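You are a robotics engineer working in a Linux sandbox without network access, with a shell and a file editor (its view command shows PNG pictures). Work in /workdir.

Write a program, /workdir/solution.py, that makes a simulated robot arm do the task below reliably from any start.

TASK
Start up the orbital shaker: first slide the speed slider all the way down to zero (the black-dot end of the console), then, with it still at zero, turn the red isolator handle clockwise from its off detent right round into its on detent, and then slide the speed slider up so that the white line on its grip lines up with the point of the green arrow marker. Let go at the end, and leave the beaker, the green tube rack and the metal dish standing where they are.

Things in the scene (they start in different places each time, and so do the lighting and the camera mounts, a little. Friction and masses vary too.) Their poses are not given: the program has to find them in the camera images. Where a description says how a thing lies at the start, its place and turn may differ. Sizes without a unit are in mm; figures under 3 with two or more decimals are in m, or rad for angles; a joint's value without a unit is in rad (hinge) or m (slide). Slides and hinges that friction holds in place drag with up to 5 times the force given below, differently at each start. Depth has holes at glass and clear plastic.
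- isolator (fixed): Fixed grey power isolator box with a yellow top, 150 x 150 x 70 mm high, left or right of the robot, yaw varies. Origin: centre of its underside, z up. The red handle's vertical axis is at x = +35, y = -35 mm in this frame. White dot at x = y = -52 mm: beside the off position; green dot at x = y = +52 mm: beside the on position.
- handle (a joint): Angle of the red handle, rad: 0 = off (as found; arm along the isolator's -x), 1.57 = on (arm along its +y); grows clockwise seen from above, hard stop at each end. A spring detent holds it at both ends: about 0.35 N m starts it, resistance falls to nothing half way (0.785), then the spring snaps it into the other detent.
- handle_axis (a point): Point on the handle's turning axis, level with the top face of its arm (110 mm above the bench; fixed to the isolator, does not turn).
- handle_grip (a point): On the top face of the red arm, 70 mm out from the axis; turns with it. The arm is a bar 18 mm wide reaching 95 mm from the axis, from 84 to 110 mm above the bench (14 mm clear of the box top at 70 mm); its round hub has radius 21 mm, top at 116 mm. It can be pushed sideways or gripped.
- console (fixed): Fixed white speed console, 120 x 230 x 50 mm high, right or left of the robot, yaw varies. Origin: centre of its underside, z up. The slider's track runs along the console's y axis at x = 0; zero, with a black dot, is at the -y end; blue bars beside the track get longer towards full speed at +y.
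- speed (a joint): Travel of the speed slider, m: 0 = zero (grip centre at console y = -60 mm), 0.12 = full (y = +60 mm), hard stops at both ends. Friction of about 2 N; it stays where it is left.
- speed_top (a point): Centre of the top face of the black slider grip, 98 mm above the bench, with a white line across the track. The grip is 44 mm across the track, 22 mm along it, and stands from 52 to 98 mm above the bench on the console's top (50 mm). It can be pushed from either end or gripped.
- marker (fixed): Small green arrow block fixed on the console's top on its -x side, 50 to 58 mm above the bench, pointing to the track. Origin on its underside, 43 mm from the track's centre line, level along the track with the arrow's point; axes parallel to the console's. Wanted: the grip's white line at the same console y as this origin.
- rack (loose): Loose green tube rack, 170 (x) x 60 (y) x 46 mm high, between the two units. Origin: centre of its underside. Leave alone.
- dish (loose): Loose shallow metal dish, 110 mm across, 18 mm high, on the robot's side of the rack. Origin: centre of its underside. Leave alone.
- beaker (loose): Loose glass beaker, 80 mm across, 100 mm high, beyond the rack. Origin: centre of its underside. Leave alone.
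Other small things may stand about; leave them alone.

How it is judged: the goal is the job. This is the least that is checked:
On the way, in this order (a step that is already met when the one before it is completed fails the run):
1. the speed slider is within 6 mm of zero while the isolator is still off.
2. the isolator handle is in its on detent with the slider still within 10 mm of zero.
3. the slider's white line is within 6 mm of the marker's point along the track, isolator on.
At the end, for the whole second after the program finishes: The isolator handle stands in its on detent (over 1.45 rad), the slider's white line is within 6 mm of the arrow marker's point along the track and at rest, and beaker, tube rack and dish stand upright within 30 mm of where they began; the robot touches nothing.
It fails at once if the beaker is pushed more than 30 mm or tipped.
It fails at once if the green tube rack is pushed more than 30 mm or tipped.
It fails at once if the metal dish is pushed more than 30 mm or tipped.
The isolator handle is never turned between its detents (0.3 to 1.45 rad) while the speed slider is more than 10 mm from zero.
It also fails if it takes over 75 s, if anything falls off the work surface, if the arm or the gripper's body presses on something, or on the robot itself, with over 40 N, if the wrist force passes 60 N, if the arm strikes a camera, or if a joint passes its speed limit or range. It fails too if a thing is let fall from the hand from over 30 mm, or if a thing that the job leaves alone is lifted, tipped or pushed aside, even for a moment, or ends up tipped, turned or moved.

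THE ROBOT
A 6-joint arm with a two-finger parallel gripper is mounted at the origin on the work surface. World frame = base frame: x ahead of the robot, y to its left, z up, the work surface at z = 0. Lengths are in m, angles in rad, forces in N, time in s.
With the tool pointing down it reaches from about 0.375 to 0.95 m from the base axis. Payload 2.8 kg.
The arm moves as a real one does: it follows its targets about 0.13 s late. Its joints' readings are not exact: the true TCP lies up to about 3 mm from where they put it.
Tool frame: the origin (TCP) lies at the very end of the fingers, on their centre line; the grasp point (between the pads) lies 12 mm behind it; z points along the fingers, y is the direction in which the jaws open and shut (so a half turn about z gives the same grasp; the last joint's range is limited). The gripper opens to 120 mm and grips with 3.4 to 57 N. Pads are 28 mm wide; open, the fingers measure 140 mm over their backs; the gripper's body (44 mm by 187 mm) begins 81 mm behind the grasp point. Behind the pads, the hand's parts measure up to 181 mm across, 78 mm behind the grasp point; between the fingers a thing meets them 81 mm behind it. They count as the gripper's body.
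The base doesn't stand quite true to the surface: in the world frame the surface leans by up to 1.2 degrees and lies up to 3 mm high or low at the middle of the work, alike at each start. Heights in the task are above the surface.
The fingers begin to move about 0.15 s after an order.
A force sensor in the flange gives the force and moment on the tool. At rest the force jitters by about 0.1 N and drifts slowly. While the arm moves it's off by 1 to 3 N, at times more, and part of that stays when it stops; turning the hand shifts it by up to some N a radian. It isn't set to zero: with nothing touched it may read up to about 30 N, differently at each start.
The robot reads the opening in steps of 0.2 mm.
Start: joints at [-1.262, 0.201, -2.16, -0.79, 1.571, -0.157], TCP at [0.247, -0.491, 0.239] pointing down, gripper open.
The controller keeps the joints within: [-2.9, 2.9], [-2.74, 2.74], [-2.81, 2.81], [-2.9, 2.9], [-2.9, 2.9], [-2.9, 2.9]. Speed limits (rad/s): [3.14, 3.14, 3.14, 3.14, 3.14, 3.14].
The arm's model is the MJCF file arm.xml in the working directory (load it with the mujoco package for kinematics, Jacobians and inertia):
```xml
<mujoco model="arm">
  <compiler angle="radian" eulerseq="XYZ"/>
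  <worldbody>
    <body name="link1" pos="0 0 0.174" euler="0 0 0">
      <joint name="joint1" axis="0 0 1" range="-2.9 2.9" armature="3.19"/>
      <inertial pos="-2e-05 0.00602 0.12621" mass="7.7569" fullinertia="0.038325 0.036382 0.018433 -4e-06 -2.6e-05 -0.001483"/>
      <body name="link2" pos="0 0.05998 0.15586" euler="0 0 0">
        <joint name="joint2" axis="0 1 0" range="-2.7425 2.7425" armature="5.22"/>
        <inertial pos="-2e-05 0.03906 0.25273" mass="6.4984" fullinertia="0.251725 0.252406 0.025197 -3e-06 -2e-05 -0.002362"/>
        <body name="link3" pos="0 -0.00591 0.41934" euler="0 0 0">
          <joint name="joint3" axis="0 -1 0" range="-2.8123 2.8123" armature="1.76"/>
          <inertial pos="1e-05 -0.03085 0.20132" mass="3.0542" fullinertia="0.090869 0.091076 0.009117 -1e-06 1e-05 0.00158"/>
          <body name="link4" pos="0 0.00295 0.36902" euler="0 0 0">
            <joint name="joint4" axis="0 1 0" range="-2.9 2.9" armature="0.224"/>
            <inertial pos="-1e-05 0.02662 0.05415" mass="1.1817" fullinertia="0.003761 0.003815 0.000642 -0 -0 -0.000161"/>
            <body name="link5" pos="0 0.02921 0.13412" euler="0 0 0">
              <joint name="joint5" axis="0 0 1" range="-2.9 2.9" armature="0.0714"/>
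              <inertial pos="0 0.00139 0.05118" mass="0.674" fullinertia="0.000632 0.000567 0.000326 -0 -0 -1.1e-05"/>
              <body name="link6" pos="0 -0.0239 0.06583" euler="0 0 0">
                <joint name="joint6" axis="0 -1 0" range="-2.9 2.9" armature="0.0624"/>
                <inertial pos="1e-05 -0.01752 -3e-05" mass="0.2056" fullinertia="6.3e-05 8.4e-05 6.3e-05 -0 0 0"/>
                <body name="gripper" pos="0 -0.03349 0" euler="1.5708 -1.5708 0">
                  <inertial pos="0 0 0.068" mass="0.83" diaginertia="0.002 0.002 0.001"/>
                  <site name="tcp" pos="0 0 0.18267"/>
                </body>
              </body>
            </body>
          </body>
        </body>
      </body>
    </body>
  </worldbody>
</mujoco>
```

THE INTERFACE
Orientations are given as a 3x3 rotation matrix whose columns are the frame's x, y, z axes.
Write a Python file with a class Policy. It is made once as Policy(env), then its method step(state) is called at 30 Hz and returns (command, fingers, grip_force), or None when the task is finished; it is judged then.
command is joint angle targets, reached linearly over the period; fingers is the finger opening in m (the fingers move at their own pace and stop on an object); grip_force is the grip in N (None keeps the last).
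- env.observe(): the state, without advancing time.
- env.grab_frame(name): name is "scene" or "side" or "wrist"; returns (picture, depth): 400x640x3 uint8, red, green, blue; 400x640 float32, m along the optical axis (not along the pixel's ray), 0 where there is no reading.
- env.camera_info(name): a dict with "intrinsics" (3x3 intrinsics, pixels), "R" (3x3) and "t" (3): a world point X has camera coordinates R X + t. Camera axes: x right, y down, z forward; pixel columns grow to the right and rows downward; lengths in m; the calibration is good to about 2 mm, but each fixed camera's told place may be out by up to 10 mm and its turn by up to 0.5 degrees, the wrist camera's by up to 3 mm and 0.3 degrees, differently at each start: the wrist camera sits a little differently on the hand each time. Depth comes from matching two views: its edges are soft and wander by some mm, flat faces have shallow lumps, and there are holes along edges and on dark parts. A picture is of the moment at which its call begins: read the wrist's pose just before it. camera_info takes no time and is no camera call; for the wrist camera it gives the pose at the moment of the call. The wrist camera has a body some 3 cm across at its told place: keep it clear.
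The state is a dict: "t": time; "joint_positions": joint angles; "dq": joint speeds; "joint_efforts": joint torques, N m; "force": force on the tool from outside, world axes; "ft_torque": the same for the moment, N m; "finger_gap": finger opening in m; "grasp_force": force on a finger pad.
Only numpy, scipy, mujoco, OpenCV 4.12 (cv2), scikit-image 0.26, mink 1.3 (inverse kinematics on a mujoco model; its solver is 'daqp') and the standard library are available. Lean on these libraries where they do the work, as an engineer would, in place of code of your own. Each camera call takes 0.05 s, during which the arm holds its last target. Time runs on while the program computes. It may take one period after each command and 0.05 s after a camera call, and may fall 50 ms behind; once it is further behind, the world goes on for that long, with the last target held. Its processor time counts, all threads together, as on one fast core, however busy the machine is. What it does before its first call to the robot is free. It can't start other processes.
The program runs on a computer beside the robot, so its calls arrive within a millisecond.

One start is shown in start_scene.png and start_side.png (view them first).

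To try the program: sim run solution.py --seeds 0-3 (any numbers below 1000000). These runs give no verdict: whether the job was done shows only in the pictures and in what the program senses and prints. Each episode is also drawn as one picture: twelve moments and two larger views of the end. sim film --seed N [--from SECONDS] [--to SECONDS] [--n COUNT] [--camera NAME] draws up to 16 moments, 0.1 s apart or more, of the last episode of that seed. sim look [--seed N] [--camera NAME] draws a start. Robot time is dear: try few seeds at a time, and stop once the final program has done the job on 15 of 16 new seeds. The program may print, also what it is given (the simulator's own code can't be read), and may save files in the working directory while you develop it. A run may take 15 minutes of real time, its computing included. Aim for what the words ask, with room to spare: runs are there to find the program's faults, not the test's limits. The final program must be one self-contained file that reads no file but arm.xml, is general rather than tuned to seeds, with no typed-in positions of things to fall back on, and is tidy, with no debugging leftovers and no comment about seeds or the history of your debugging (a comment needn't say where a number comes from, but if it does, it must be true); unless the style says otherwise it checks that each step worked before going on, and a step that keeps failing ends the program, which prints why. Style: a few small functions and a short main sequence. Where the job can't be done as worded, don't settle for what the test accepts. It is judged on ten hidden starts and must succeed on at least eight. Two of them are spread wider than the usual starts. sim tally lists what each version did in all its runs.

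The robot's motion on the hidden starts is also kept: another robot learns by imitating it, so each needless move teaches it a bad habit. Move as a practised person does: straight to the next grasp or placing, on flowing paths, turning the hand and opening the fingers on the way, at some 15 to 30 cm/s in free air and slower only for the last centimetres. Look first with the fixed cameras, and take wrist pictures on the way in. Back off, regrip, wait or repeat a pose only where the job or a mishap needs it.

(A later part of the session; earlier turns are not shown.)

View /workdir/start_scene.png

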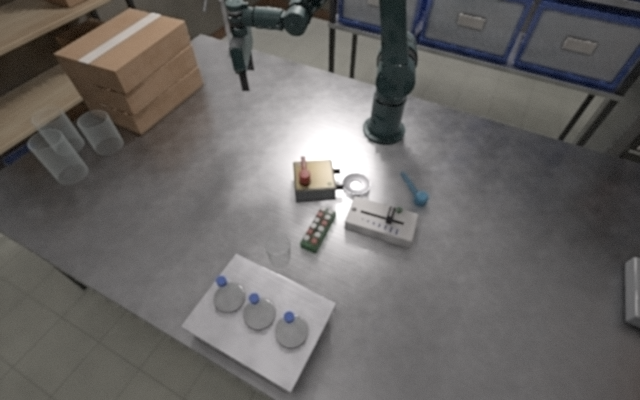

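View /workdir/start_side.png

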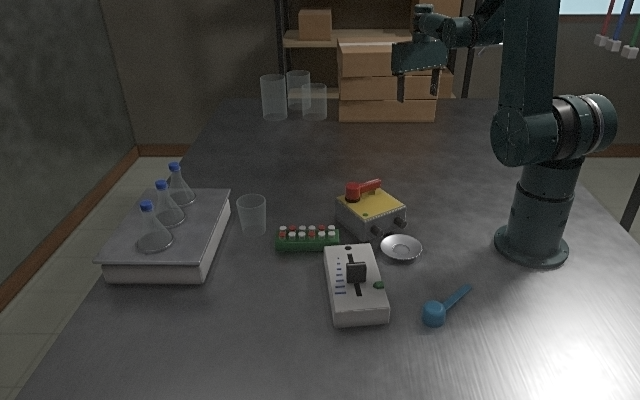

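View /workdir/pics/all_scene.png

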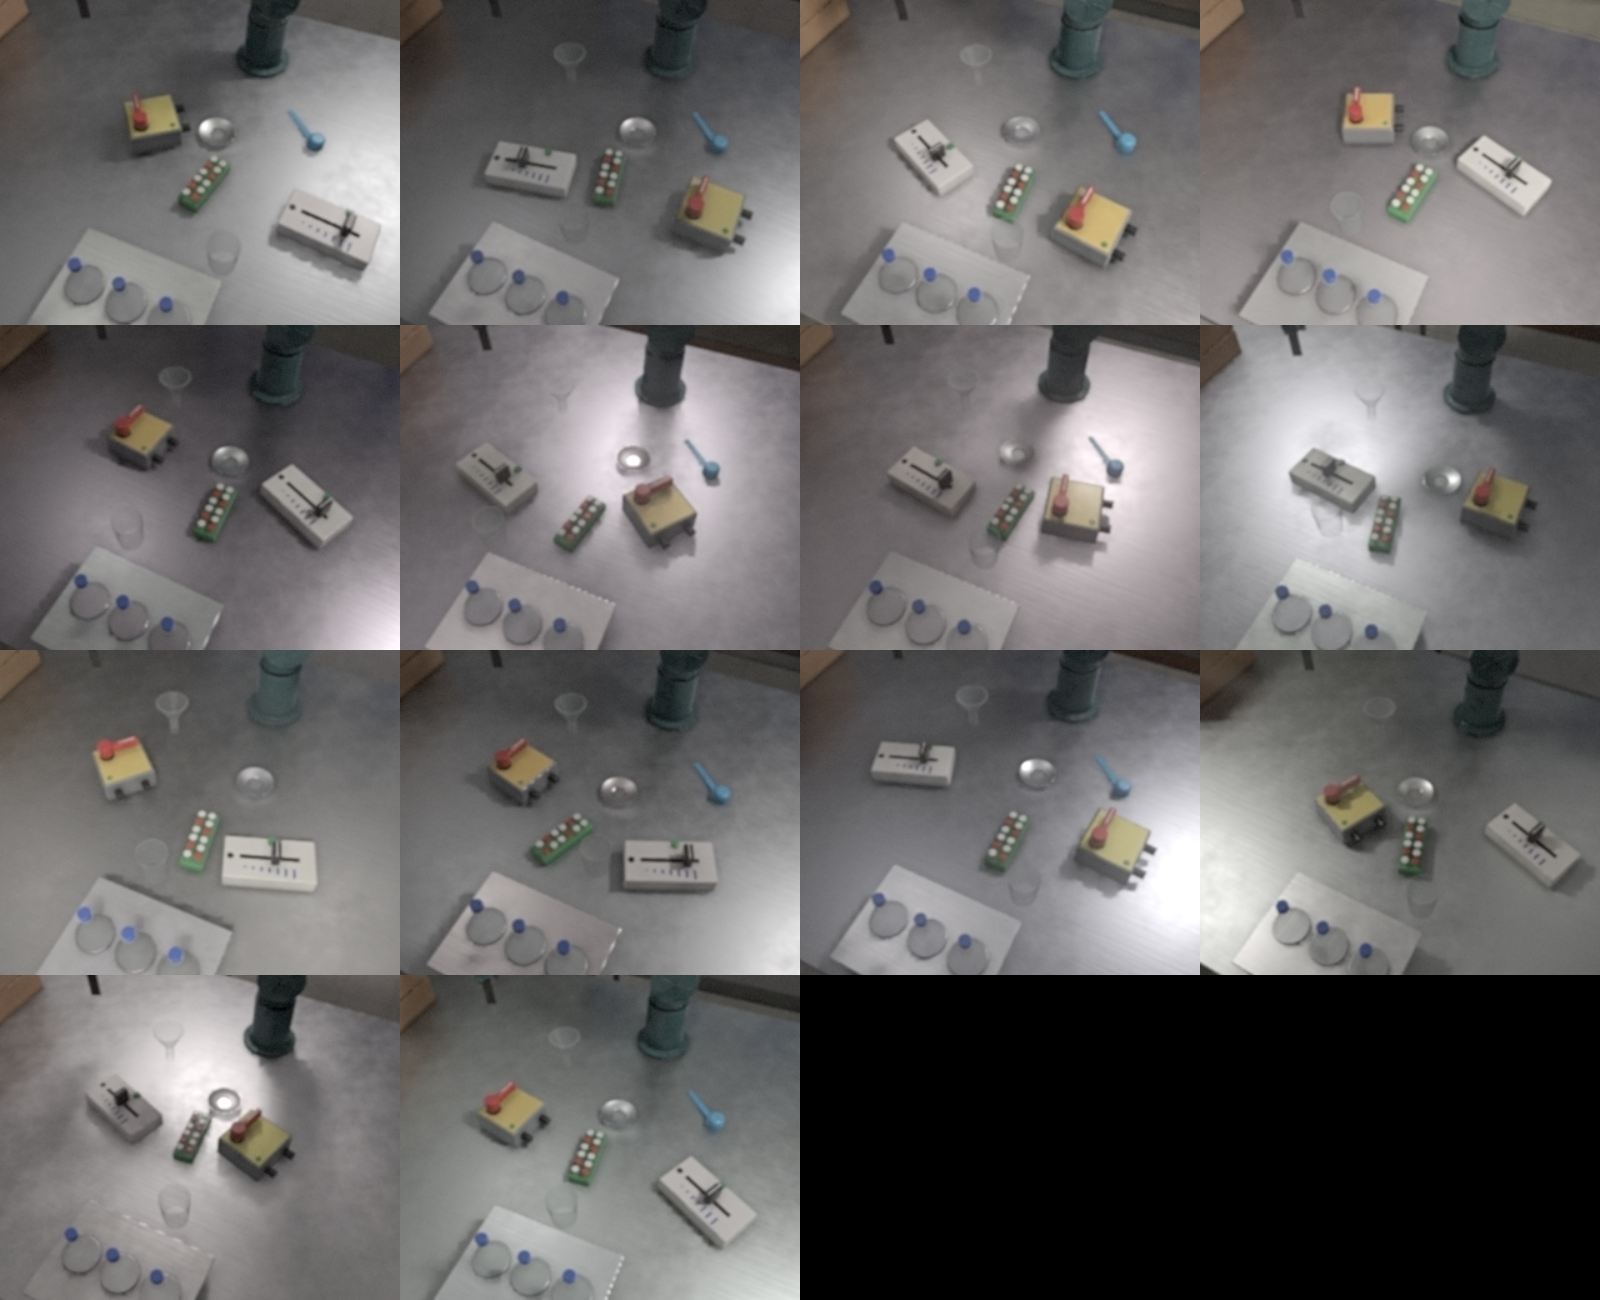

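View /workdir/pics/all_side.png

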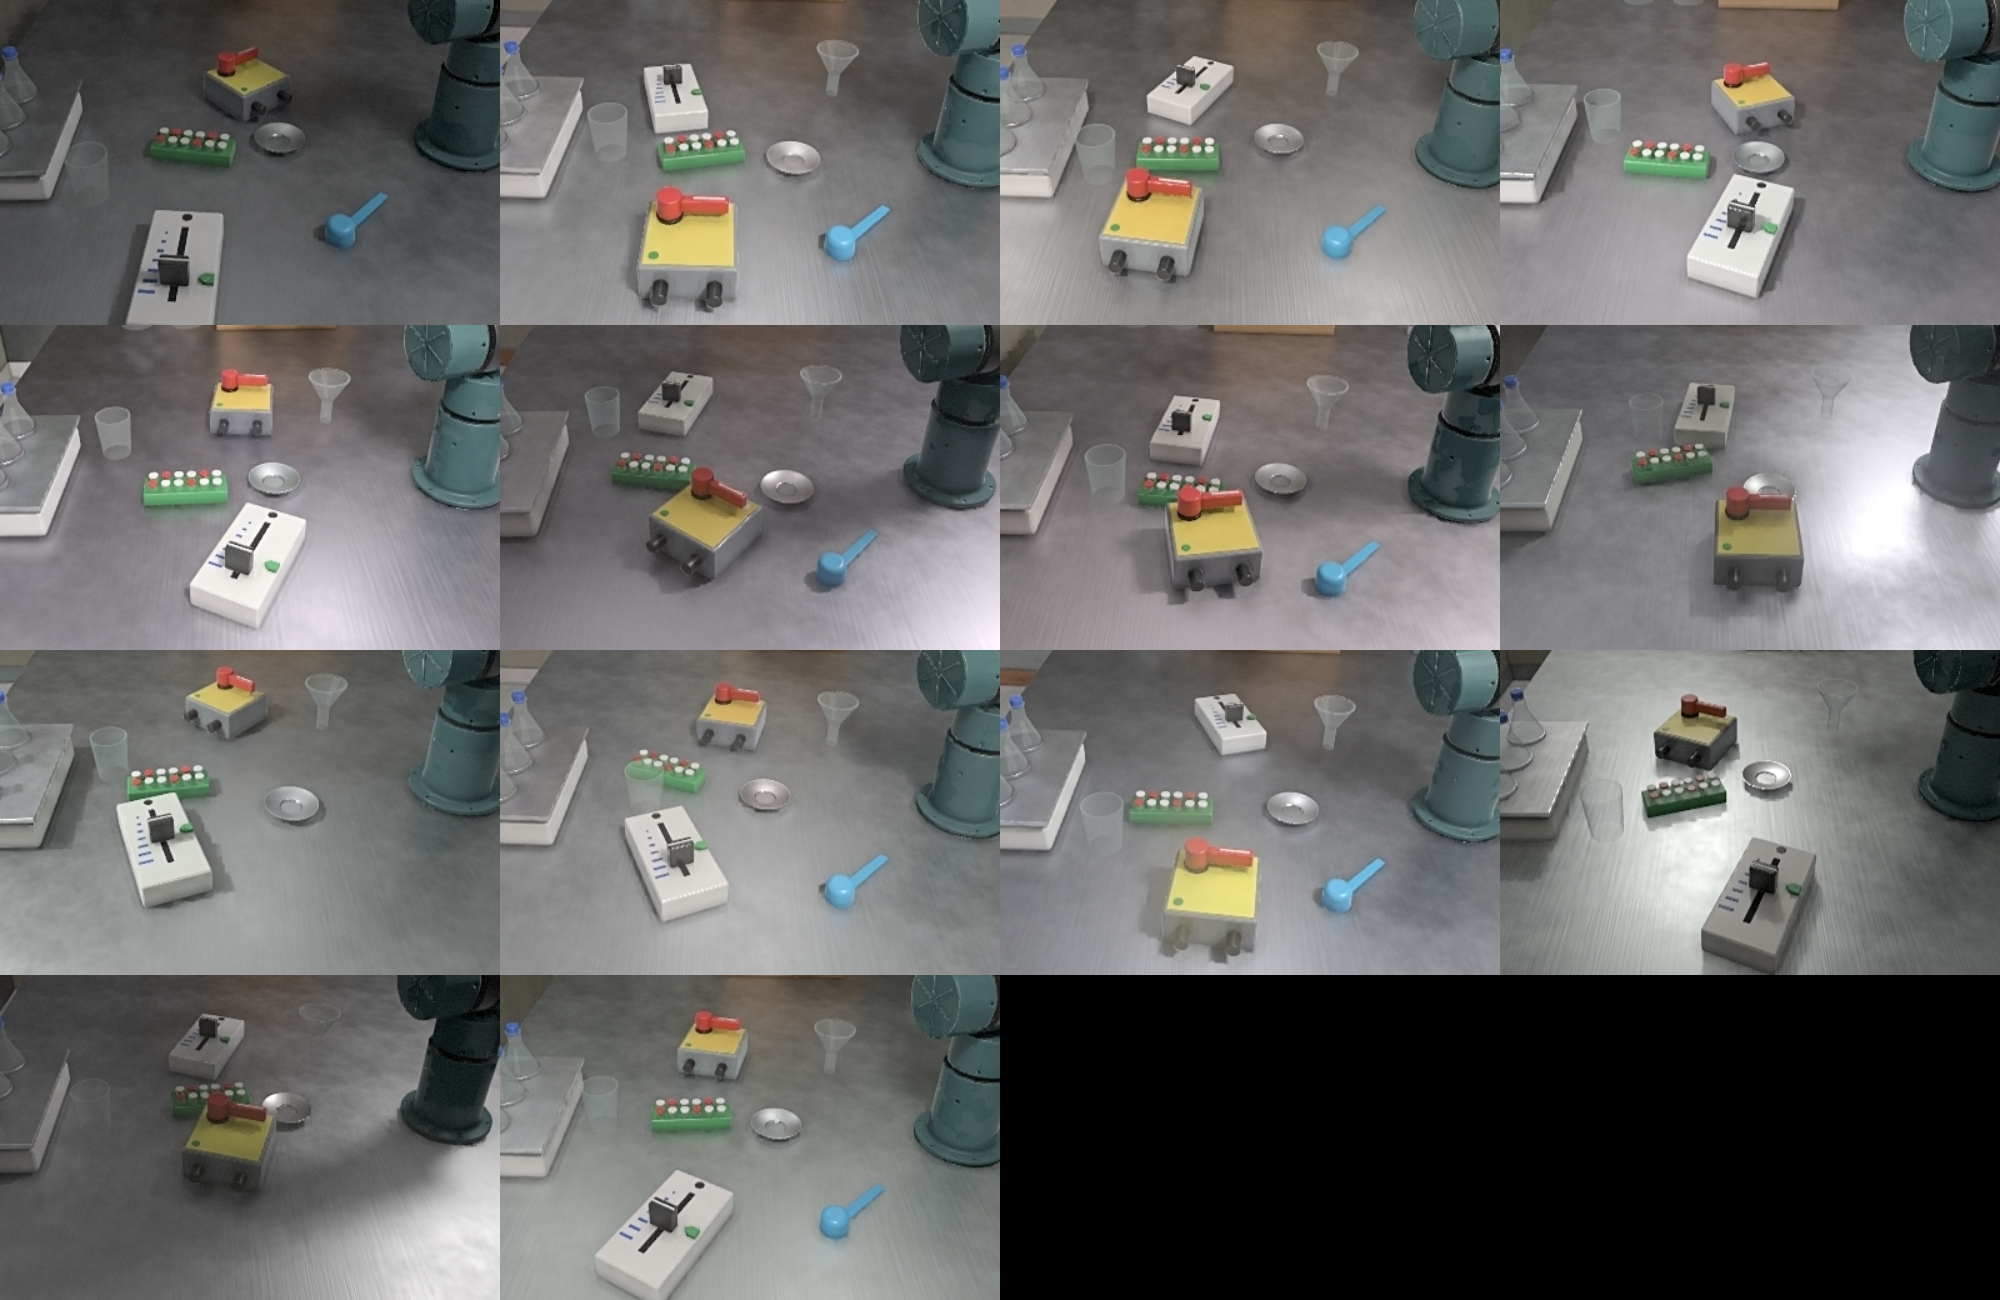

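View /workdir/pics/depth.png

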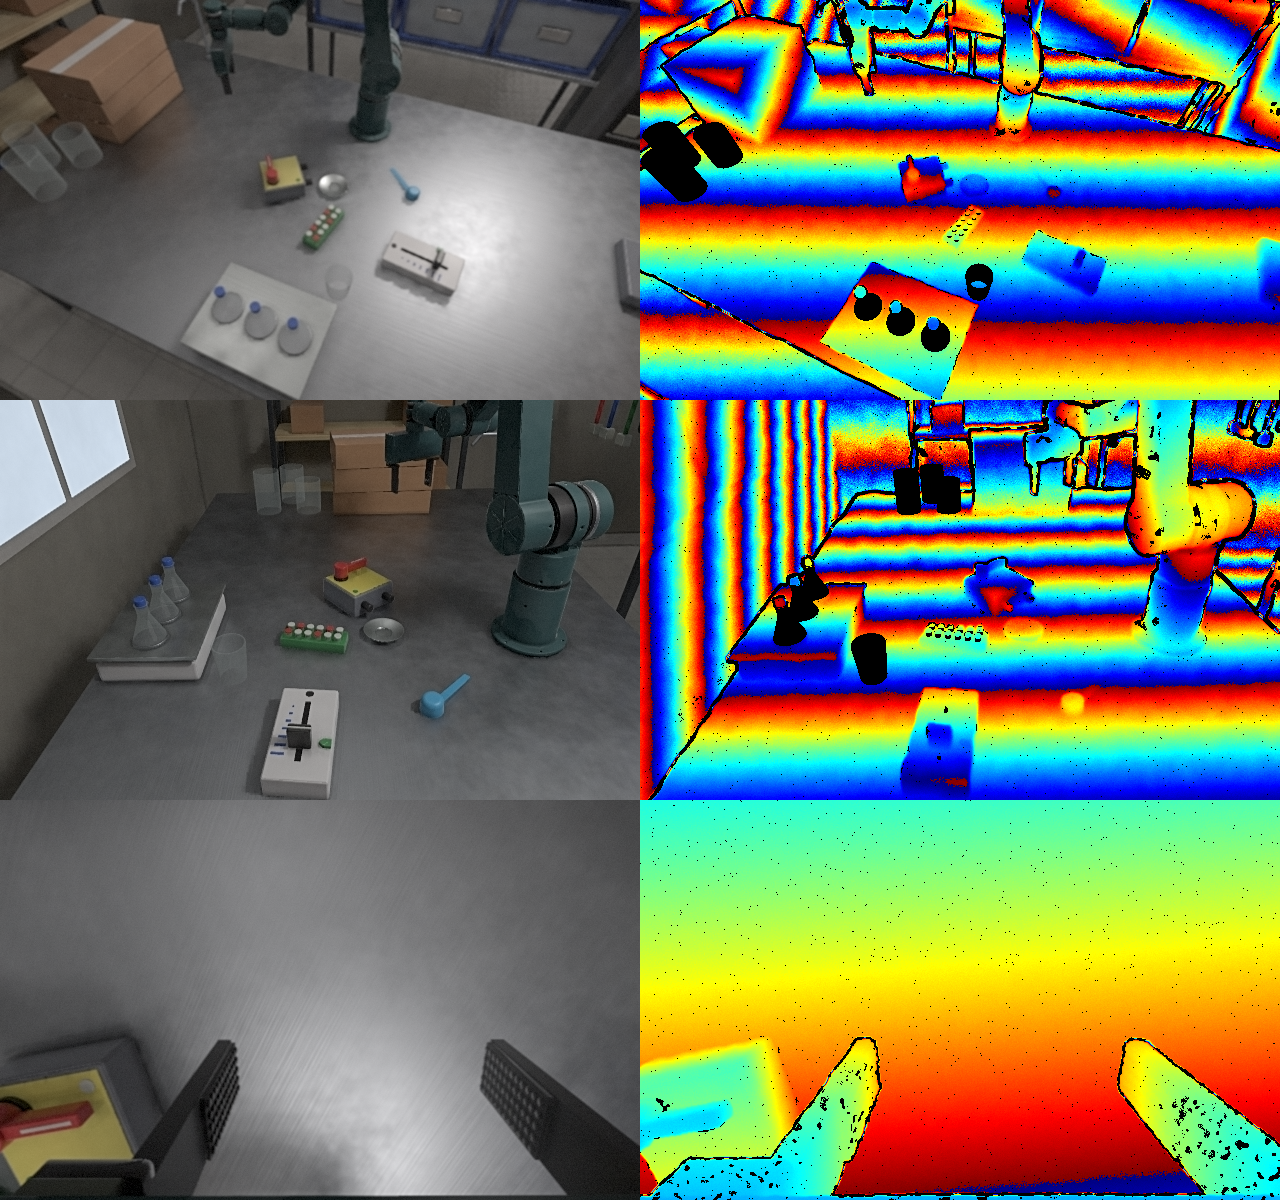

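```bash
cd /workdir; cat > explore.py <<'E'
import pickle,glob,cv2,numpy as np,mujoco,time
np.set_printoptions(precision=4,suppress=True)
D=[pickle.load(open(f,'rb')) for f in sorted(glob.glob('data/*.pkl'))]
m=mujoco.MjModel.from_xml_path('arm.xml');d=mujoco.MjData(m)
d.qpos[:]=D[0]['state']['joint_positions'];mujoco.mj_forward(m,d)
R=d.site('tcp').xmat.reshape(3,3);p=d.site('tcp').xpos
print(R,p)
c=D[0]['wrist'][0];print('cam in tool',R.T@(-c['R'].T@c['t']-p),'\n',R.T@c['R'].T)
for n in('scene','side'):c=D[0][n][0];print(n,-c['R'].T@c['t'])
out={'scene':[],'side':[]}
for e in D:
  s=''
  for n in ('scene','side','wrist'):
    c,rgb,z=e[n];K=c['intrinsics']
    v,u=np.mgrid[:400,:640]
    P=(np.dstack([(u-K[0,2])/K[0,0]*z,(v-K[1,2])/K[1,1]*z,z])-c['t'])@c['R']
    q=P[z>0][::7];q=q[(np.hypot(q[:,0],q[:,1])<.95)&(q[:,0]>.1)]
    w=np.zeros(3);A=np.c_[q[:,0]-.55,q[:,1],np.ones(len(q))]
    for tol in(.035,.015,.006,.004):
        k=abs(A@w-q[:,2])<tol;w=np.linalg.lstsq(A[k],q[k,2],rcond=None)[0]
    s+=f'{n} {w*1000} {1000*np.std((A@w-q[:,2])[k]):.1f} '
    if n=='wrist':continue
    h=P[...,2]-(w[0]*(P[...,0]-.55)+w[1]*P[...,1]+w[2]);h[z==0]=-1
    r=.003
    M=np.array([[r,0,.2],[0,r,-.6],[w[0]*r,w[1]*r,w[2]-.35*w[0]-.6*w[1]+.05]])
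    H=c['R']@M;H[:,2]+=c['t'];H=K@H
    a=cv2.warpPerspective(rgb,H,(230,400),flags=cv2.WARP_INVERSE_MAP|1)
    hh=cv2.warpPerspective(h,H,(230,400),flags=cv2.WARP_INVERSE_MAP|0)
    a[abs(hh-.05)>.006]//=4
    a[abs(hh-.05)<=.006,2]=255
    out[n].append(a)
  print(s)
cv2.imwrite('pics/top.png',np.vstack([np.hstack(out[n][i:i+7]) for i in(0,7) for n in out])[...,::-1])
E
python explore.py
```

View /workdir/pics/top.png

```text
[[ 0.4493 -0.8934 -0.0014]
 [-0.8934 -0.4493  0.0048]
 [-0.0049 -0.0009 -1.    ]] [ 0.2468 -0.4902  0.2374]
cam in tool [ 0.0846 -0.0218 -0.1619] 
 [[-0.0009 -0.9554 -0.2953]
 [ 1.     -0.0013  0.0009]
 [-0.0012 -0.2953  0.9554]]
scene [1.1709 0.2567 1.0299]
side [0.4969 0.9445 0.7169]
scene [19.5483 14.5567 -7.2174] 1.9 side [14.3581  8.1488 -4.5948] 1.7 wrist [19.8729 12.3923  2.4932] 0.8 
scene [12.1922 15.9031  9.9633] 2.0 side [10.7177 13.9369 -4.8703] 1.7 wrist [22.6713 13.4754  4.2372] 0.8 
scene [18.3715 18.515  -3.1229] 1.9 side [24.8902 13.8257 -4.9885] 1.7 wrist [17.1628  9.4453 -0.2402] 0.8 
scene [20.2051  7.1515 -1.0114] 1.9 side [19.8174  1.3089 10.4893] 1.7 wrist [20.7144 13.0202  3.6478] 0.8 
scene [14.6392  6.7684  6.6508] 1.9 side [20.4825 14.3971 -0.5888] 1.7 wrist [19.0583 10.1702 -1.6624] 0.8 
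scene [14.1581 10.6275  5.4062] 1.9 side [14.7652 14.031  -3.866 ] 1.7 wrist [19.6608 12.5002 -1.5416] 0.8 
scene [21.4393 10.8289  3.6641] 1.9 side [24.1526  9.1449  7.1983] 1.7 wrist [20.2147 12.8339  4.9982] 0.8 
scene [23.1171  3.6943 -6.4581] 1.9 side [15.5049  5.7551  9.529 ] 1.7 wrist [16.5763 10.3074  0.5918] 0.8 
scene [13.1    12.1545  1.4505] 1.9 side [17.9389  9.9578  2.6222] 1.7 wrist [17.157  13.0276  1.9116] 0.8 
scene [20.8518 16.4658  3.1003] 1.9 side [ 14.0712  16.6433 -12.2676] 1.7 wrist [19.9503  7.4623  0.1312] 0.8 
scene [22.1552 13.5683  2.0769] 1.9 side [14.1639 15.4068 -5.781 ] 1.7 wrist [21.6661 11.833   0.6926] 0.9 
scene [24.2359  5.8524 -1.6182] 2.0 side [16.9714  7.9211  4.7232] 1.7 wrist [21.237  12.2172  5.0414] 0.8 
scene [14.0192  7.8572  3.6681] 1.9 side [18.4037 11.8977  7.8862] 1.7 wrist [15.1313  9.5315 -1.6385] 0.8 
scene [22.4956  8.7482  5.6876] 2.0 side [10.436  10.8138  4.4125] 1.7 wrist [18.2515  7.077  -0.2086] 0.8
```

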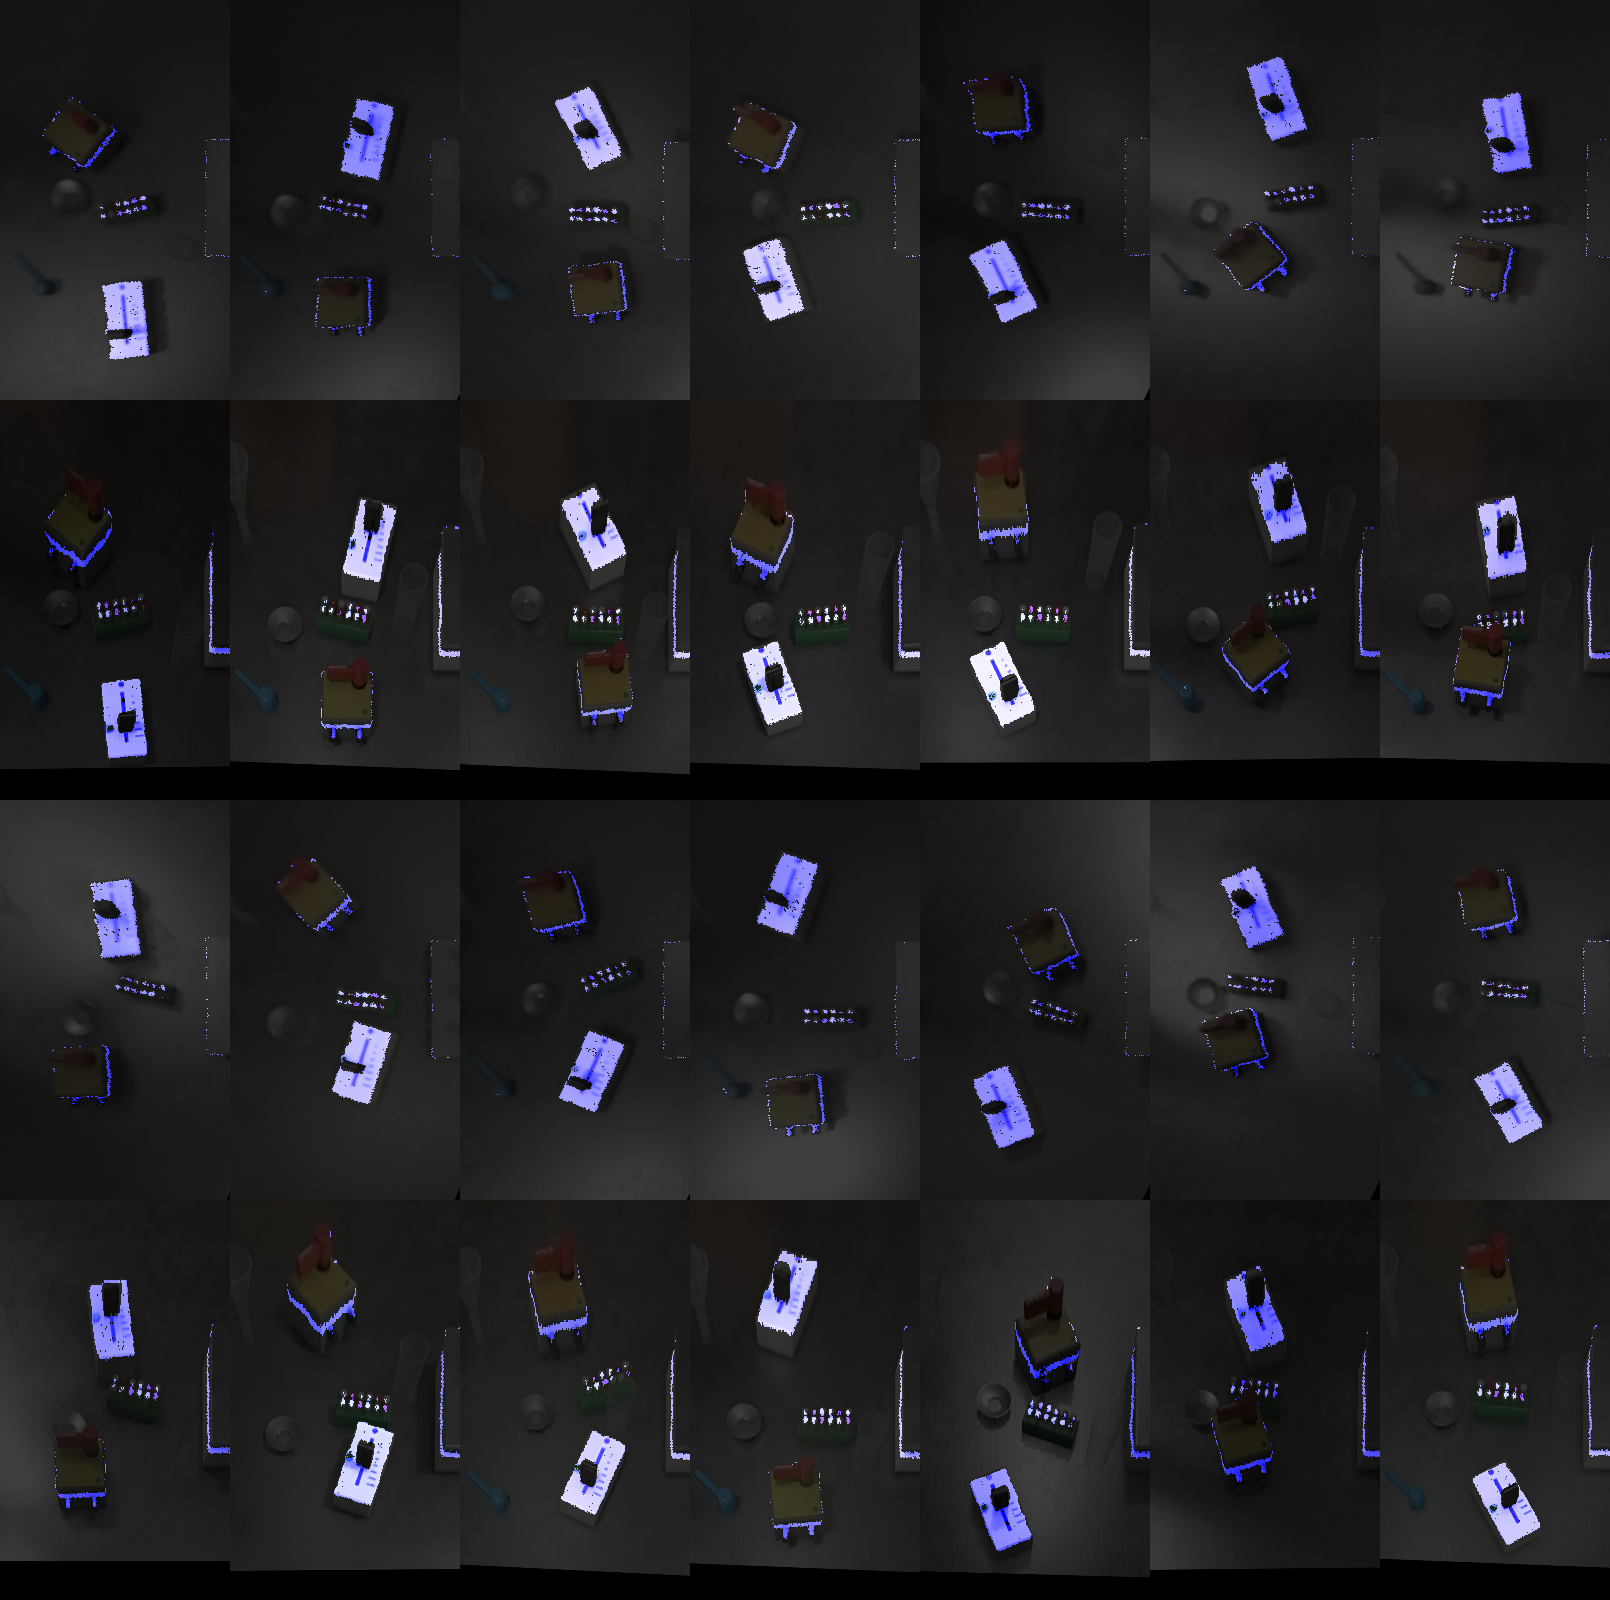

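```bash
cd /workdir; cat > solution.py <<'E'
"""Start the orbital shaker: slider to zero, isolator on, slider up to the marker.

Units are m, rad, N and s. A hand pose is (x, y, z, yaw) with the fingers pointing down.
A frame is the 4x4 world pose of the console or the isolator, standing on the bench.
"""
import cv2
import mink
import mujoco
import numpy as np
from scipy.interpolate import BPoly

# The two units
CONSOLE_BOX = (0.120, 0.230, 0.050)
ISOLATOR_BOX = (0.150, 0.150, 0.070)
SLIDER_ZERO, SLIDER_TOP, SLIDER_WIDTH = -0.060, 0.098, 0.022
MARKER_X, MARKER_Z = -0.043, 0.055
HANDLE_AXIS, HANDLE_TOP, HANDLE_WIDTH = np.array([0.035, -0.035]), 0.110, 0.018
HANDLE_ON = 1.57

# Grasps
SLIDER_GRASP_Z, SLIDER_GRIP = 0.074, 18.0
HANDLE_GRASP_Z, HANDLE_GRASP_RADIUS, HANDLE_GRIP = 0.087, 0.070, 10.0
OPENING = 0.055
STOP_FORCE = 16.0  # more than the slider's friction can be
JAM_FORCE = 32.0

# Motion
PERIOD = 1 / 30
FREE_SPEED, LOOK_SPEED, WORK_SPEED, CREEP_SPEED = 0.28, 0.16, 0.12, 0.02
ACCELERATION = 0.6
YAW_LEVER = 0.12  # path length that a radian of hand turn counts for
ARCH = 0.13  # height of a transfer's control points above its ends
LOOK_DISTANCE = 0.13  # path left to go when the wrist picture is taken
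INNER_REACH = 0.42
WRIST_OFFSET, WRIST_RANGE = 0.086, 2.8
TRIES = 3


class StepFailed(Exception):
    """A step did not work; the message says why."""


# ---------------------------------------------------------------- seeing

def shifted(frame, x=0.0, y=0.0, yaw=0.0):
    """The frame moved and turned in its own plane."""
    c, s = np.cos(yaw), np.sin(yaw)
    return frame @ np.array([[c, -s, 0, x], [s, c, 0, y], [0, 0, 1, 0], [0, 0, 0, 1]])


def yaw_of(frame):
    return np.arctan2(frame[1, 0], frame[0, 0])


def wrap(angle, period=2 * np.pi):
    return (angle + period / 2) % period - period / 2


def tint(colour, channel):
    """How far one colour channel stands out over the other two, whatever the brightness."""
    others = np.maximum(colour[..., channel - 1], colour[..., channel - 2])
    return (colour[..., channel] - others) / (colour[..., channel] + others + 10)


class Shot:
    """One picture with its depth and calibration."""

    def __init__(self, env, camera):
        info = env.camera_info(camera)
        self.colour, self.depth = env.grab_frame(camera)
        self.K, self.R, self.t = info["intrinsics"], info["R"], info["t"]

    def onto_bench(self, frame):
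        """The frame set down on the bench as this picture sees it."""
        v, u = np.mgrid[:self.depth.shape[0]:6, :self.depth.shape[1]:6].reshape(2, -1)
        z = self.depth[v, u]
        points = (np.c_[u * z, v * z, z] @ np.linalg.inv(self.K).T - self.t) @ self.R
        points = points[(z > 0) & (points[:, 0] > 0.1) & (np.hypot(*points[:, :2].T) < 0.95)]
        design = np.c_[points[:, :2] - frame[:2, 3], np.ones(len(points))]
        plane = np.zeros(3)
        for tolerance in (0.035, 0.015, 0.006, 0.004):
            near = abs(design @ plane - points[:, 2]) < tolerance
            plane = np.linalg.lstsq(design[near], points[near, 2], rcond=None)[0]
        up = np.r_[-plane[:2], 1] / np.hypot(1, np.hypot(*plane[:2]))
        across = np.cross(up, frame[:3, 0])
        across /= np.linalg.norm(across)
        level = np.eye(4)
        level[:3] = np.c_[np.cross(across, up), across, up, np.r_[frame[:2, 3], plane[2]]]
        return level

    def plan(self, frame, z, half, step):
        """The picture resampled on the frame's plane at height z, out to +-half in x and y.

        Returns each cell's x, y, colour and measured height (NaN where there is no depth).
        """
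        x, y = np.meshgrid(*(np.arange(-h, h + step / 2, step) for h in half))
        cells = np.array([[step, 0, -half[0]], [0, step, -half[1]], [0, 0, z], [0, 0, 1]])
        to_camera = np.c_[self.R, self.t] @ frame
        warp, size = self.K @ to_camera @ cells, x.shape[::-1]
        colour = cv2.warpPerspective(self.colour, warp, size, flags=cv2.WARP_INVERSE_MAP | cv2.INTER_LINEAR)
        depth = cv2.warpPerspective(self.depth, warp, size, flags=cv2.WARP_INVERSE_MAP | cv2.INTER_NEAREST)
        plane_depth = to_camera[2, 0] * x + to_camera[2, 1] * y + to_camera[2, 2] * z + to_camera[2, 3]
        eye = -to_camera[:, 2] @ to_camera[:, 3]
        height = np.where(depth > 0, eye + (z - eye) * depth / plane_depth, np.nan)
        return x, y, colour.astype(np.float32), height


def find_box(shot, guess, box, half, step):
    """Frame of the flat top of the box's size near the guess, turned as little as may be; or None."""
    frame = shot.onto_bench(guess)
    height = shot.plan(frame, box[2], half, step)[3]
    mask = cv2.medianBlur(np.uint8(abs(height - box[2]) < 0.007), 3)
    mask = cv2.morphologyEx(mask, cv2.MORPH_OPEN, np.ones((int(0.012 / step) | 1,) * 2, np.uint8))
    for outline in cv2.findContours(mask, cv2.RETR_EXTERNAL, cv2.CHAIN_APPROX_SIMPLE)[0]:
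        centre, size, degrees = cv2.minAreaRect(outline)
        size, yaw = np.array(size) * step, np.radians(degrees)
        if size[0] > size[1]:
            size, yaw = size[::-1], yaw + np.pi / 2
        if np.all(abs(size - box[:2]) < 0.02) and cv2.contourArea(outline) * step**2 > 0.4 * size.prod():
            symmetry = np.pi / 2 if box[0] == box[1] else np.pi
            return shifted(frame, *(np.array(centre) * step - half), wrap(yaw, symmetry))
    return None


def console_likeness(shot, frame):
    """Green arrow on the -x side and blue bars on the +x side."""
    x, _, colour, _ = shot.plan(frame, CONSOLE_BOX[2], (0.054, 0.08), 0.002)
    return np.mean((np.maximum(tint(colour, 2), 0) - np.maximum(tint(colour, 1), 0)) * np.sign(x))


def isolator_likeness(shot, frame):
    """Red where the handle's arm lies when it is off."""
    arm = shifted(frame, HANDLE_AXIS[0] - 0.04, HANDLE_AXIS[1])
    return np.mean(tint(shot.plan(arm, HANDLE_TOP - 0.005, (0.05, 0.008), 0.002)[2], 0))


def survey(shots, box, likeness, turns):
    """A unit's rough frame in each fixed camera that sees it, as (shot, frame) pairs."""
    bench = shifted(np.eye(4), x=0.55)
    seen = []
    for shot in shots:
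        guess = shifted(bench, yaw=yaw_of(seen[0][1])) if seen else bench
        frame = find_box(shot, bench, box, (0.42, 0.72), 0.004)
        if frame is not None:
            seen.append((shot, shifted(frame, yaw=2 * np.pi / turns * round(
                (yaw_of(guess) - yaw_of(frame)) * turns / (2 * np.pi)))))
    if not seen:
        raise StepFailed("the fixed cameras do not show both units")
    turn = max(np.arange(turns) * 2 * np.pi / turns,
               key=lambda yaw: sum(likeness(shot, shifted(frame, yaw=yaw)) for shot, frame in seen))
    return [(shot, shifted(frame, yaw=turn)) for shot, frame in seen]


def find_slider(shot, console):
    """Console y of the slider's grip, from its height."""
    _, y, _, height = shot.plan(console, SLIDER_TOP, (0.016, 0.08), 0.001)
    top = height > SLIDER_TOP - 0.012
    if top.sum() < 100:
        raise StepFailed("the slider's grip is not in view")
    return np.median(y[top])


def find_line(shot, console):
    """Console y of the white line on the slider's grip."""
    rough = find_slider(shot, console)
    _, y, colour, _ = shot.plan(shifted(console, y=rough), SLIDER_TOP, (0.014, 0.006), 0.00025)
    profile = np.median(colour.sum(axis=2), axis=1)
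    weight = np.maximum(profile - (profile.max() + profile.min()) / 2, 0)
    return rough + np.average(y[:, 0], weights=weight)


def find_marker(shot, console):
    """Console y of the green arrow's point, which lies on the arrow's centre line."""
    _, y, colour, _ = shot.plan(shifted(console, x=MARKER_X), MARKER_Z, (0.015, 0.085), 0.0005)
    green = tint(colour, 1) > 0.1
    if green.sum() < 400:
        raise StepFailed("the green marker is not in view")
    return y[green].mean()


def find_handle_angle(shot, isolator):
    """Angle of the red handle, from the long axis of its top face."""
    x, y, colour, height = shot.plan(shifted(isolator, *HANDLE_AXIS), HANDLE_TOP, (0.1, 0.1), 0.001)
    arm = (tint(colour, 0) > 0.2) & (height > HANDLE_TOP - 0.006) & (np.hypot(x, y) > 0.028)
    if arm.sum() < 300:
        raise StepFailed("the red handle is not in view")
    points = np.c_[-x[arm], y[arm]]
    direction = np.linalg.eigh(np.cov(points.T))[1][:, 1]
    direction *= np.sign(direction @ points.mean(axis=0))
    return np.arctan2(direction[1], direction[0])


# ---------------------------------------------------------------- moving

def hand_pose(frame, x, y, z, yaw):
    return np.r_[(frame @ [x, y, z, 1])[:3], yaw_of(frame) + yaw]


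def slider_pose(console, y):
    """Hand on the slider at console y, with the jaws closing along the track."""
    return hand_pose(console, 0, y, SLIDER_GRASP_Z, 0)


def handle_pose(isolator, angle):
    """Hand on the handle at this angle, with the jaws closing across its arm."""
    x, y = HANDLE_AXIS + HANDLE_GRASP_RADIUS * np.array([-np.cos(angle), np.sin(angle)])
    return hand_pose(isolator, x, y, HANDLE_GRASP_Z, -angle)


def distances(path):
    steps = np.linalg.norm(np.diff(path, axis=0) * [1, 1, 1, YAW_LEVER], axis=1)
    return np.r_[0, np.cumsum(steps)]


def smoothstep(u):
    u = np.clip(u, 0, 1)
    return u * u * (3 - 2 * u)


def arch(start, goal):
    """A path that leaves upwards, swings round the base and comes straight down on the goal."""
    top = goal[2] + ARCH
    rise = np.r_[start[:2], max(top, start[2]), start[3]]
    above = np.r_[goal[:2], top, goal[3]]
    middle = (rise + above) / 2
    middle[:2] *= max(1, 1 + 2.5 * (INNER_REACH / np.hypot(*middle[:2]) - 1))
    controls = np.array([start, rise, rise, middle, above, above, goal])
    return BPoly(controls[:, None], [0, 1])(np.linspace(0, 1, 200))


class Arm:
    """Hand and finger motions, as generators that yield one command per period."""

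    def __init__(self, env):
        model = mujoco.MjModel.from_xml_path("arm.xml")
        self.target, self.sensed = mink.Configuration(model), mink.Configuration(model)
        self.task = mink.FrameTask("tcp", "site", position_cost=1.0, orientation_cost=0.5)
        self.limits = [mink.ConfigurationLimit(model)]
        self.state = env.observe()
        self.target.update(self.state["joint_positions"])
        self.pose, self.speed = self.measured_pose(), 0.0
        self.fingers, self.grip = OPENING, SLIDER_GRIP

    def measured_pose(self):
        self.sensed.update(self.state["joint_positions"])
        tcp = self.sensed.get_transform_frame_to_world("tcp", "site").as_matrix()
        return np.r_[tcp[:3, 3], yaw_of(tcp)]

    def command(self, pose):
        self.pose = pose
        down = mink.SO3.from_rpy_radians(np.pi, 0, pose[3])
        self.task.set_target(mink.SE3.from_rotation_and_translation(down, pose[:3]))
        for _ in range(3):
            change = mink.solve_ik(self.target, [self.task], 1.0, "daqp", damping=1e-6, limits=self.limits)
            self.target.integrate_inplace(change, 1.0)
        return self.target.q, self.fingers, self.grip

    def nearest_turn(self, poses):
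        """The half turns to add to the poses' yaw: the least hand turn that the last joint allows."""
        x, y, _, yaw = np.transpose(poses)
        wrist = np.arctan2(y, x) - np.arcsin(WRIST_OFFSET / np.hypot(x, y)) - yaw
        turns = [k * np.pi for k in range(-2, 3) if np.all(abs(wrist - k * np.pi) < WRIST_RANGE)]
        return np.r_[0, 0, 0, min(turns, key=lambda turn: abs(yaw[0] + turn - self.pose[3]))]

    def follow(self, path, speed, end_speed=0.0, stop=lambda: False):
        """Run along the path, carrying speed in and out. Returns True if `stop` ended it early."""
        along, done = distances(path), 0.0
        while done < along[-1]:
            if stop():
                self.speed = 0.0
                return True
            braking = np.sqrt(end_speed**2 + 1.5 * ACCELERATION * (along[-1] - done))
            self.speed = min(speed, braking, self.speed + ACCELERATION * PERIOD)
            done += self.speed * PERIOD
            yield self.command(np.array([np.interp(done, along, column) for column in np.transpose(path)]))
        self.speed = min(self.speed, end_speed)
        return False

    def wait(self, condition, limit):
        """Hold the pose until the condition is met or the time is up."""
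        for _ in range(round(limit / PERIOD)):
            yield self.command(self.pose)
            if condition():
                return

    def settle(self):
        yield from self.wait(lambda: abs(self.state["dq"]).max() < 0.015, 0.5)

    def feels(self, limit):
        """A test of whether the force on the hand has changed by more than the limit since now."""
        tare = self.state["force"].copy()
        return lambda: np.linalg.norm(self.state["force"] - tare) > limit

    def approach(self, goal, look):
        """Fly to the goal; on the way down, `look()` gives a better goal and the path bends to it."""
        path = arch(self.pose, goal)
        along = distances(path)
        split = np.searchsorted(along, along[-1] - LOOK_DISTANCE)
        yield from self.follow(path[:split + 1], FREE_SPEED, LOOK_SPEED)
        shift = look() - goal
        shift[3] = wrap(shift[3], np.pi)
        rest = path[split:] + np.outer(smoothstep((along[split:] - along[split]) / (0.7 * LOOK_DISTANCE)), shift)
        if (yield from self.follow(rest, LOOK_SPEED, stop=self.feels(STOP_FORCE))):
            raise StepFailed("the fingers met something on the way down")

    def grasp(self, width, grip):
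        self.fingers, self.grip = 0.0, grip
        yield from self.wait(lambda: self.state["finger_gap"] < width + 0.004
                             and self.state["grasp_force"] > 0.5 * grip, 1.5)
        if abs(self.state["finger_gap"] - width) > 0.009:
            raise StepFailed(f"the fingers closed to {self.state['finger_gap'] * 1000:.0f} mm")

    def release(self):
        self.fingers = OPENING
        yield from self.wait(lambda: self.state["finger_gap"] > OPENING - 0.018, 1.5)

    def rise(self):
        yield from self.follow([self.pose, self.pose + [0, 0, 0.08, 0]], FREE_SPEED)
        yield from self.settle()


# ---------------------------------------------------------------- the job

class Policy:
    def __init__(self, env):
        cv2.setNumThreads(1)
        self.env, self.arm = env, Arm(env)
        self.commands = self.main()

    def step(self, state):
        self.arm.state = state
        return next(self.commands, None)

    def main(self):
        try:
            self.look_round()
            yield from self.attempt(self.zero_slider)
            yield from self.attempt(self.switch_on)
            yield from self.attempt(self.set_speed)
        except StepFailed as reason:
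            print("Stopped:", reason)
        yield from self.arm.rise()

    def attempt(self, job):
        for _ in range(TRIES):
            try:
                return (yield from job())
            except StepFailed as reason:
                print(f"{job.__name__}: {reason}")
                yield from self.arm.release()
        raise StepFailed(f"{job.__name__} failed {TRIES} times")

    def look_round(self):
        shots = [Shot(self.env, "scene"), Shot(self.env, "side")]
        shot, self.console = survey(shots, CONSOLE_BOX, console_likeness, 2)[0]
        self.slider = find_slider(shot, self.console)
        self.isolator = survey(shots, ISOLATOR_BOX, isolator_likeness, 4)[0][1]
        self.angle = 0.0

    def look_at_console(self):
        self.shot = Shot(self.env, "wrist")
        frame = find_box(self.shot, self.console, CONSOLE_BOX, (0.10, 0.16), 0.001)
        if frame is None:
            raise StepFailed("the wrist camera does not show the console")
        self.console, self.slider = frame, find_line(self.shot, frame)
        return slider_pose(self.console, self.slider)

    def look_at_isolator(self):
        shot = Shot(self.env, "wrist")
        frame = find_box(shot, self.isolator, ISOLATOR_BOX, (0.12, 0.12), 0.001)
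        if frame is None:
            raise StepFailed("the wrist camera does not show the isolator")
        self.isolator = frame
        return handle_pose(self.isolator, self.angle)

    def take_slider(self):
        goal = slider_pose(self.console, self.slider)
        yield from self.arm.approach(goal + self.arm.nearest_turn([goal]), self.look_at_console)

    def track(self, travel):
        """A straight path from the hand's pose along the slider's track."""
        return [self.arm.pose, self.arm.pose + np.r_[travel * self.console[:3, 1], 0]]

    def zero_slider(self):
        arm = self.arm
        yield from self.take_slider()
        at_stop = arm.feels(STOP_FORCE)
        yield from arm.grasp(SLIDER_WIDTH, SLIDER_GRIP)
        travel = min(SLIDER_ZERO + 0.007 - self.slider, 0)
        yield from arm.follow(self.track(travel), WORK_SPEED, CREEP_SPEED, arm.feels(JAM_FORCE))
        stopped = yield from arm.follow(self.track(-0.018), CREEP_SPEED, stop=at_stop)
        arm.pose = arm.measured_pose()
        yield from arm.release()
        self.slider = find_line(Shot(self.env, "wrist"), self.console)
        print(f"slider {(self.slider - SLIDER_ZERO) * 1000:.1f} mm from zero", stopped)
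        if not stopped or abs(self.slider - SLIDER_ZERO) > 0.005:
            raise StepFailed("the slider is not against its zero stop")

    def switch_on(self):
        arm = self.arm
        sweep = lambda: np.array([handle_pose(self.isolator, a) for a in np.linspace(self.angle, HANDLE_ON - 0.05, 60)])
        yield from arm.approach(sweep()[0] + arm.nearest_turn(sweep()), self.look_at_isolator)
        jammed = arm.feels(JAM_FORCE)
        yield from arm.grasp(HANDLE_WIDTH, HANDLE_GRIP)
        yield from arm.follow(sweep() - sweep()[0] + arm.pose, 1.5 * WORK_SPEED, stop=jammed)
        yield from arm.release()
        self.angle = find_handle_angle(Shot(self.env, "wrist"), self.isolator)
        print(f"handle at {self.angle:.2f} rad")
        if self.angle < HANDLE_ON - 0.1:
            raise StepFailed("the handle is not in its on detent")

    def set_speed(self):
        arm = self.arm
        yield from self.take_slider()
        marker = find_marker(self.shot, self.console)
        jammed = arm.feels(JAM_FORCE)
        yield from arm.grasp(SLIDER_WIDTH, SLIDER_GRIP)
        self.slider = find_line(Shot(self.env, "wrist"), self.console)
        yield from arm.follow(self.track(marker - self.slider), WORK_SPEED, stop=jammed)
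        yield from arm.settle()
        yield from arm.release()
        self.slider = find_line(Shot(self.env, "wrist"), self.console)
        print(f"white line {(self.slider - marker) * 1000:.1f} mm from the marker", marker)
        if abs(self.slider - marker) > 0.003:
            raise StepFailed("the white line is not at the marker")
E
cat > mkdev.sh <<'E'
cp solution.py dev.py
cat >> dev.py <<'F'

import pickle, time
_P = Policy
class _Env:
    def __init__(s, env): s.e=env; s.shots=[]
    def observe(s): return s.e.observe()
    def camera_info(s,n): s.i=s.e.camera_info(n); return s.i
    def grab_frame(s,n):
        st=s.e.observe(); f=s.e.grab_frame(n); s.shots.append((n,st,s.i,f)); return f
class Policy(_P):
    def __init__(s, env):
        s.log=[]; super().__init__(_Env(env))
    def step(s, st):
        t=time.process_time(); c=None
        try:
            c=super().step(st)
            if c is not None: s.log.append((st,c,s.arm.pose.copy(),time.process_time()-t))
        finally:
            if c is None:
                n='/workdir/runs/%d.pkl'%time.time_ns(); print(n)
                pickle.dump(dict(log=s.log,shots=s.env.shots,console=getattr(s,'console',None),isolator=getattr(s,'isolator',None)),open(n,'wb'))
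        return c
F
E
mkdir -p runs; cat > t1.py <<'E'
import pickle,glob,time
from solution import *
np.set_printoptions(precision=3,suppress=True)
class E:
    def __init__(s,d):s.d=d
    def camera_info(s,n):return s.d[n][0]
    def grab_frame(s,n):return s.d[n][1:]
for f in sorted(glob.glob('data/*.pkl')):
    e=E(pickle.load(open(f,'rb')));t=time.time()
    sh=[Shot(e,'scene'),Shot(e,'side')]
    c=survey(sh,CONSOLE_BOX,console_likeness,2);i=survey(sh,ISOLATOR_BOX,isolator_likeness,4)
    print('C',*[np.r_[F[:2,3],yaw_of(F),find_slider(s,F),100*console_likeness(s,F)] for s,F in c],'I',*[np.r_[F[:2,3],yaw_of(F),isolator_likeness(s,F)] for s,F in i],round(time.time()-t,3))
E
python t1.py
```

```text
C [ 0.579  0.36  -0.1    0.037  0.02 ] [ 0.571  0.356 -0.097  0.041  0.939] I [ 0.446 -0.195  0.625  0.233] [ 0.437 -0.198  0.625  0.409] 0.058
C [ 0.612 -0.182  0.218 -0.019  0.142] [ 0.617 -0.178  0.23  -0.015  0.536] I [ 0.548  0.306 -0.     0.181] [ 0.548  0.314 -0.     0.372] 0.032
C [ 0.588 -0.217 -0.464  0.03   0.084] [ 0.602 -0.215 -0.464  0.032  0.414] I [ 0.621  0.267 -0.136  0.21 ] [ 0.632  0.269 -0.08   0.347] 0.034
C [ 0.45   0.239 -0.349  0.027  0.004] [ 0.445  0.248 -0.338  0.026  0.79 ] I [ 0.426 -0.184  0.359  0.226] [ 0.416 -0.169  0.387  0.379] 0.029
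C [ 0.451  0.242 -0.464  0.054  0.069] [ 0.448  0.252 -0.474  0.054  0.649] I [ 0.45  -0.273 -0.095  0.269] [ 0.444 -0.262 -0.039  0.369] 0.027
C [ 0.577 -0.305 -0.313  0.039  0.045] [ 0.586 -0.292 -0.355  0.04   0.402] I [ 0.514  0.17  -0.709  0.137] [ 0.519  0.177 -0.656  0.323] 0.033
C [ 0.579 -0.201 -0.165  0.053  0.052] [ 0.567 -0.187 -0.146  0.053  0.313] I [0.515 0.198 0.165 0.114] [0.506 0.21  0.165 0.362] 0.034
C [ 0.547 -0.244 -0.142 -0.006  0.021] [ 0.535 -0.238 -0.108 -0.001  0.34 ] I [ 0.458  0.216 -0.     0.185] [ 0.443  0.221 -0.053  0.229] 0.031
C [0.593 0.19  0.322 0.014 0.107] [0.602 0.189 0.322 0.017 0.747] I [ 0.47  -0.296 -0.785  0.267] [ 0.475 -0.303 -0.742  0.322] 0.038
C [0.595 0.214 0.412 0.039 0.119] [0.6   0.217 0.426 0.046 0.483] I [ 0.492 -0.283 -0.279  0.246] [ 0.495 -0.277 -0.219  0.343] 0.03
C [ 0.493 -0.318  0.338  0.037  0.019] [ 0.489 -0.322  0.343  0.038  0.356] I [ 0.526  0.304 -0.115  0.128] [ 0.517  0.312 -0.115  0.232] 0.03
C [ 0.451  0.319 -0.37   0.002  0.001] [ 0.443  0.33  -0.363 -0.001  0.497] I [ 0.585 -0.17  -0.464  0.138] [ 0.576 -0.164 -0.381  0.306] 0.027
C [ 0.505 -0.279 -0.387 -0.003  0.059] [ 0.512 -0.268 -0.389  0.004  0.476] I [ 0.466  0.121 -0.303  0.165] [ 0.478  0.135 -0.273  0.254] 0.032
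C [ 0.587  0.306 -0.513  0.014  0.119] [ 0.577  0.309 -0.507  0.017  0.772] I [ 0.531 -0.29  -0.227  0.266] [ 0.523 -0.285 -0.083  0.407] 0.028
```

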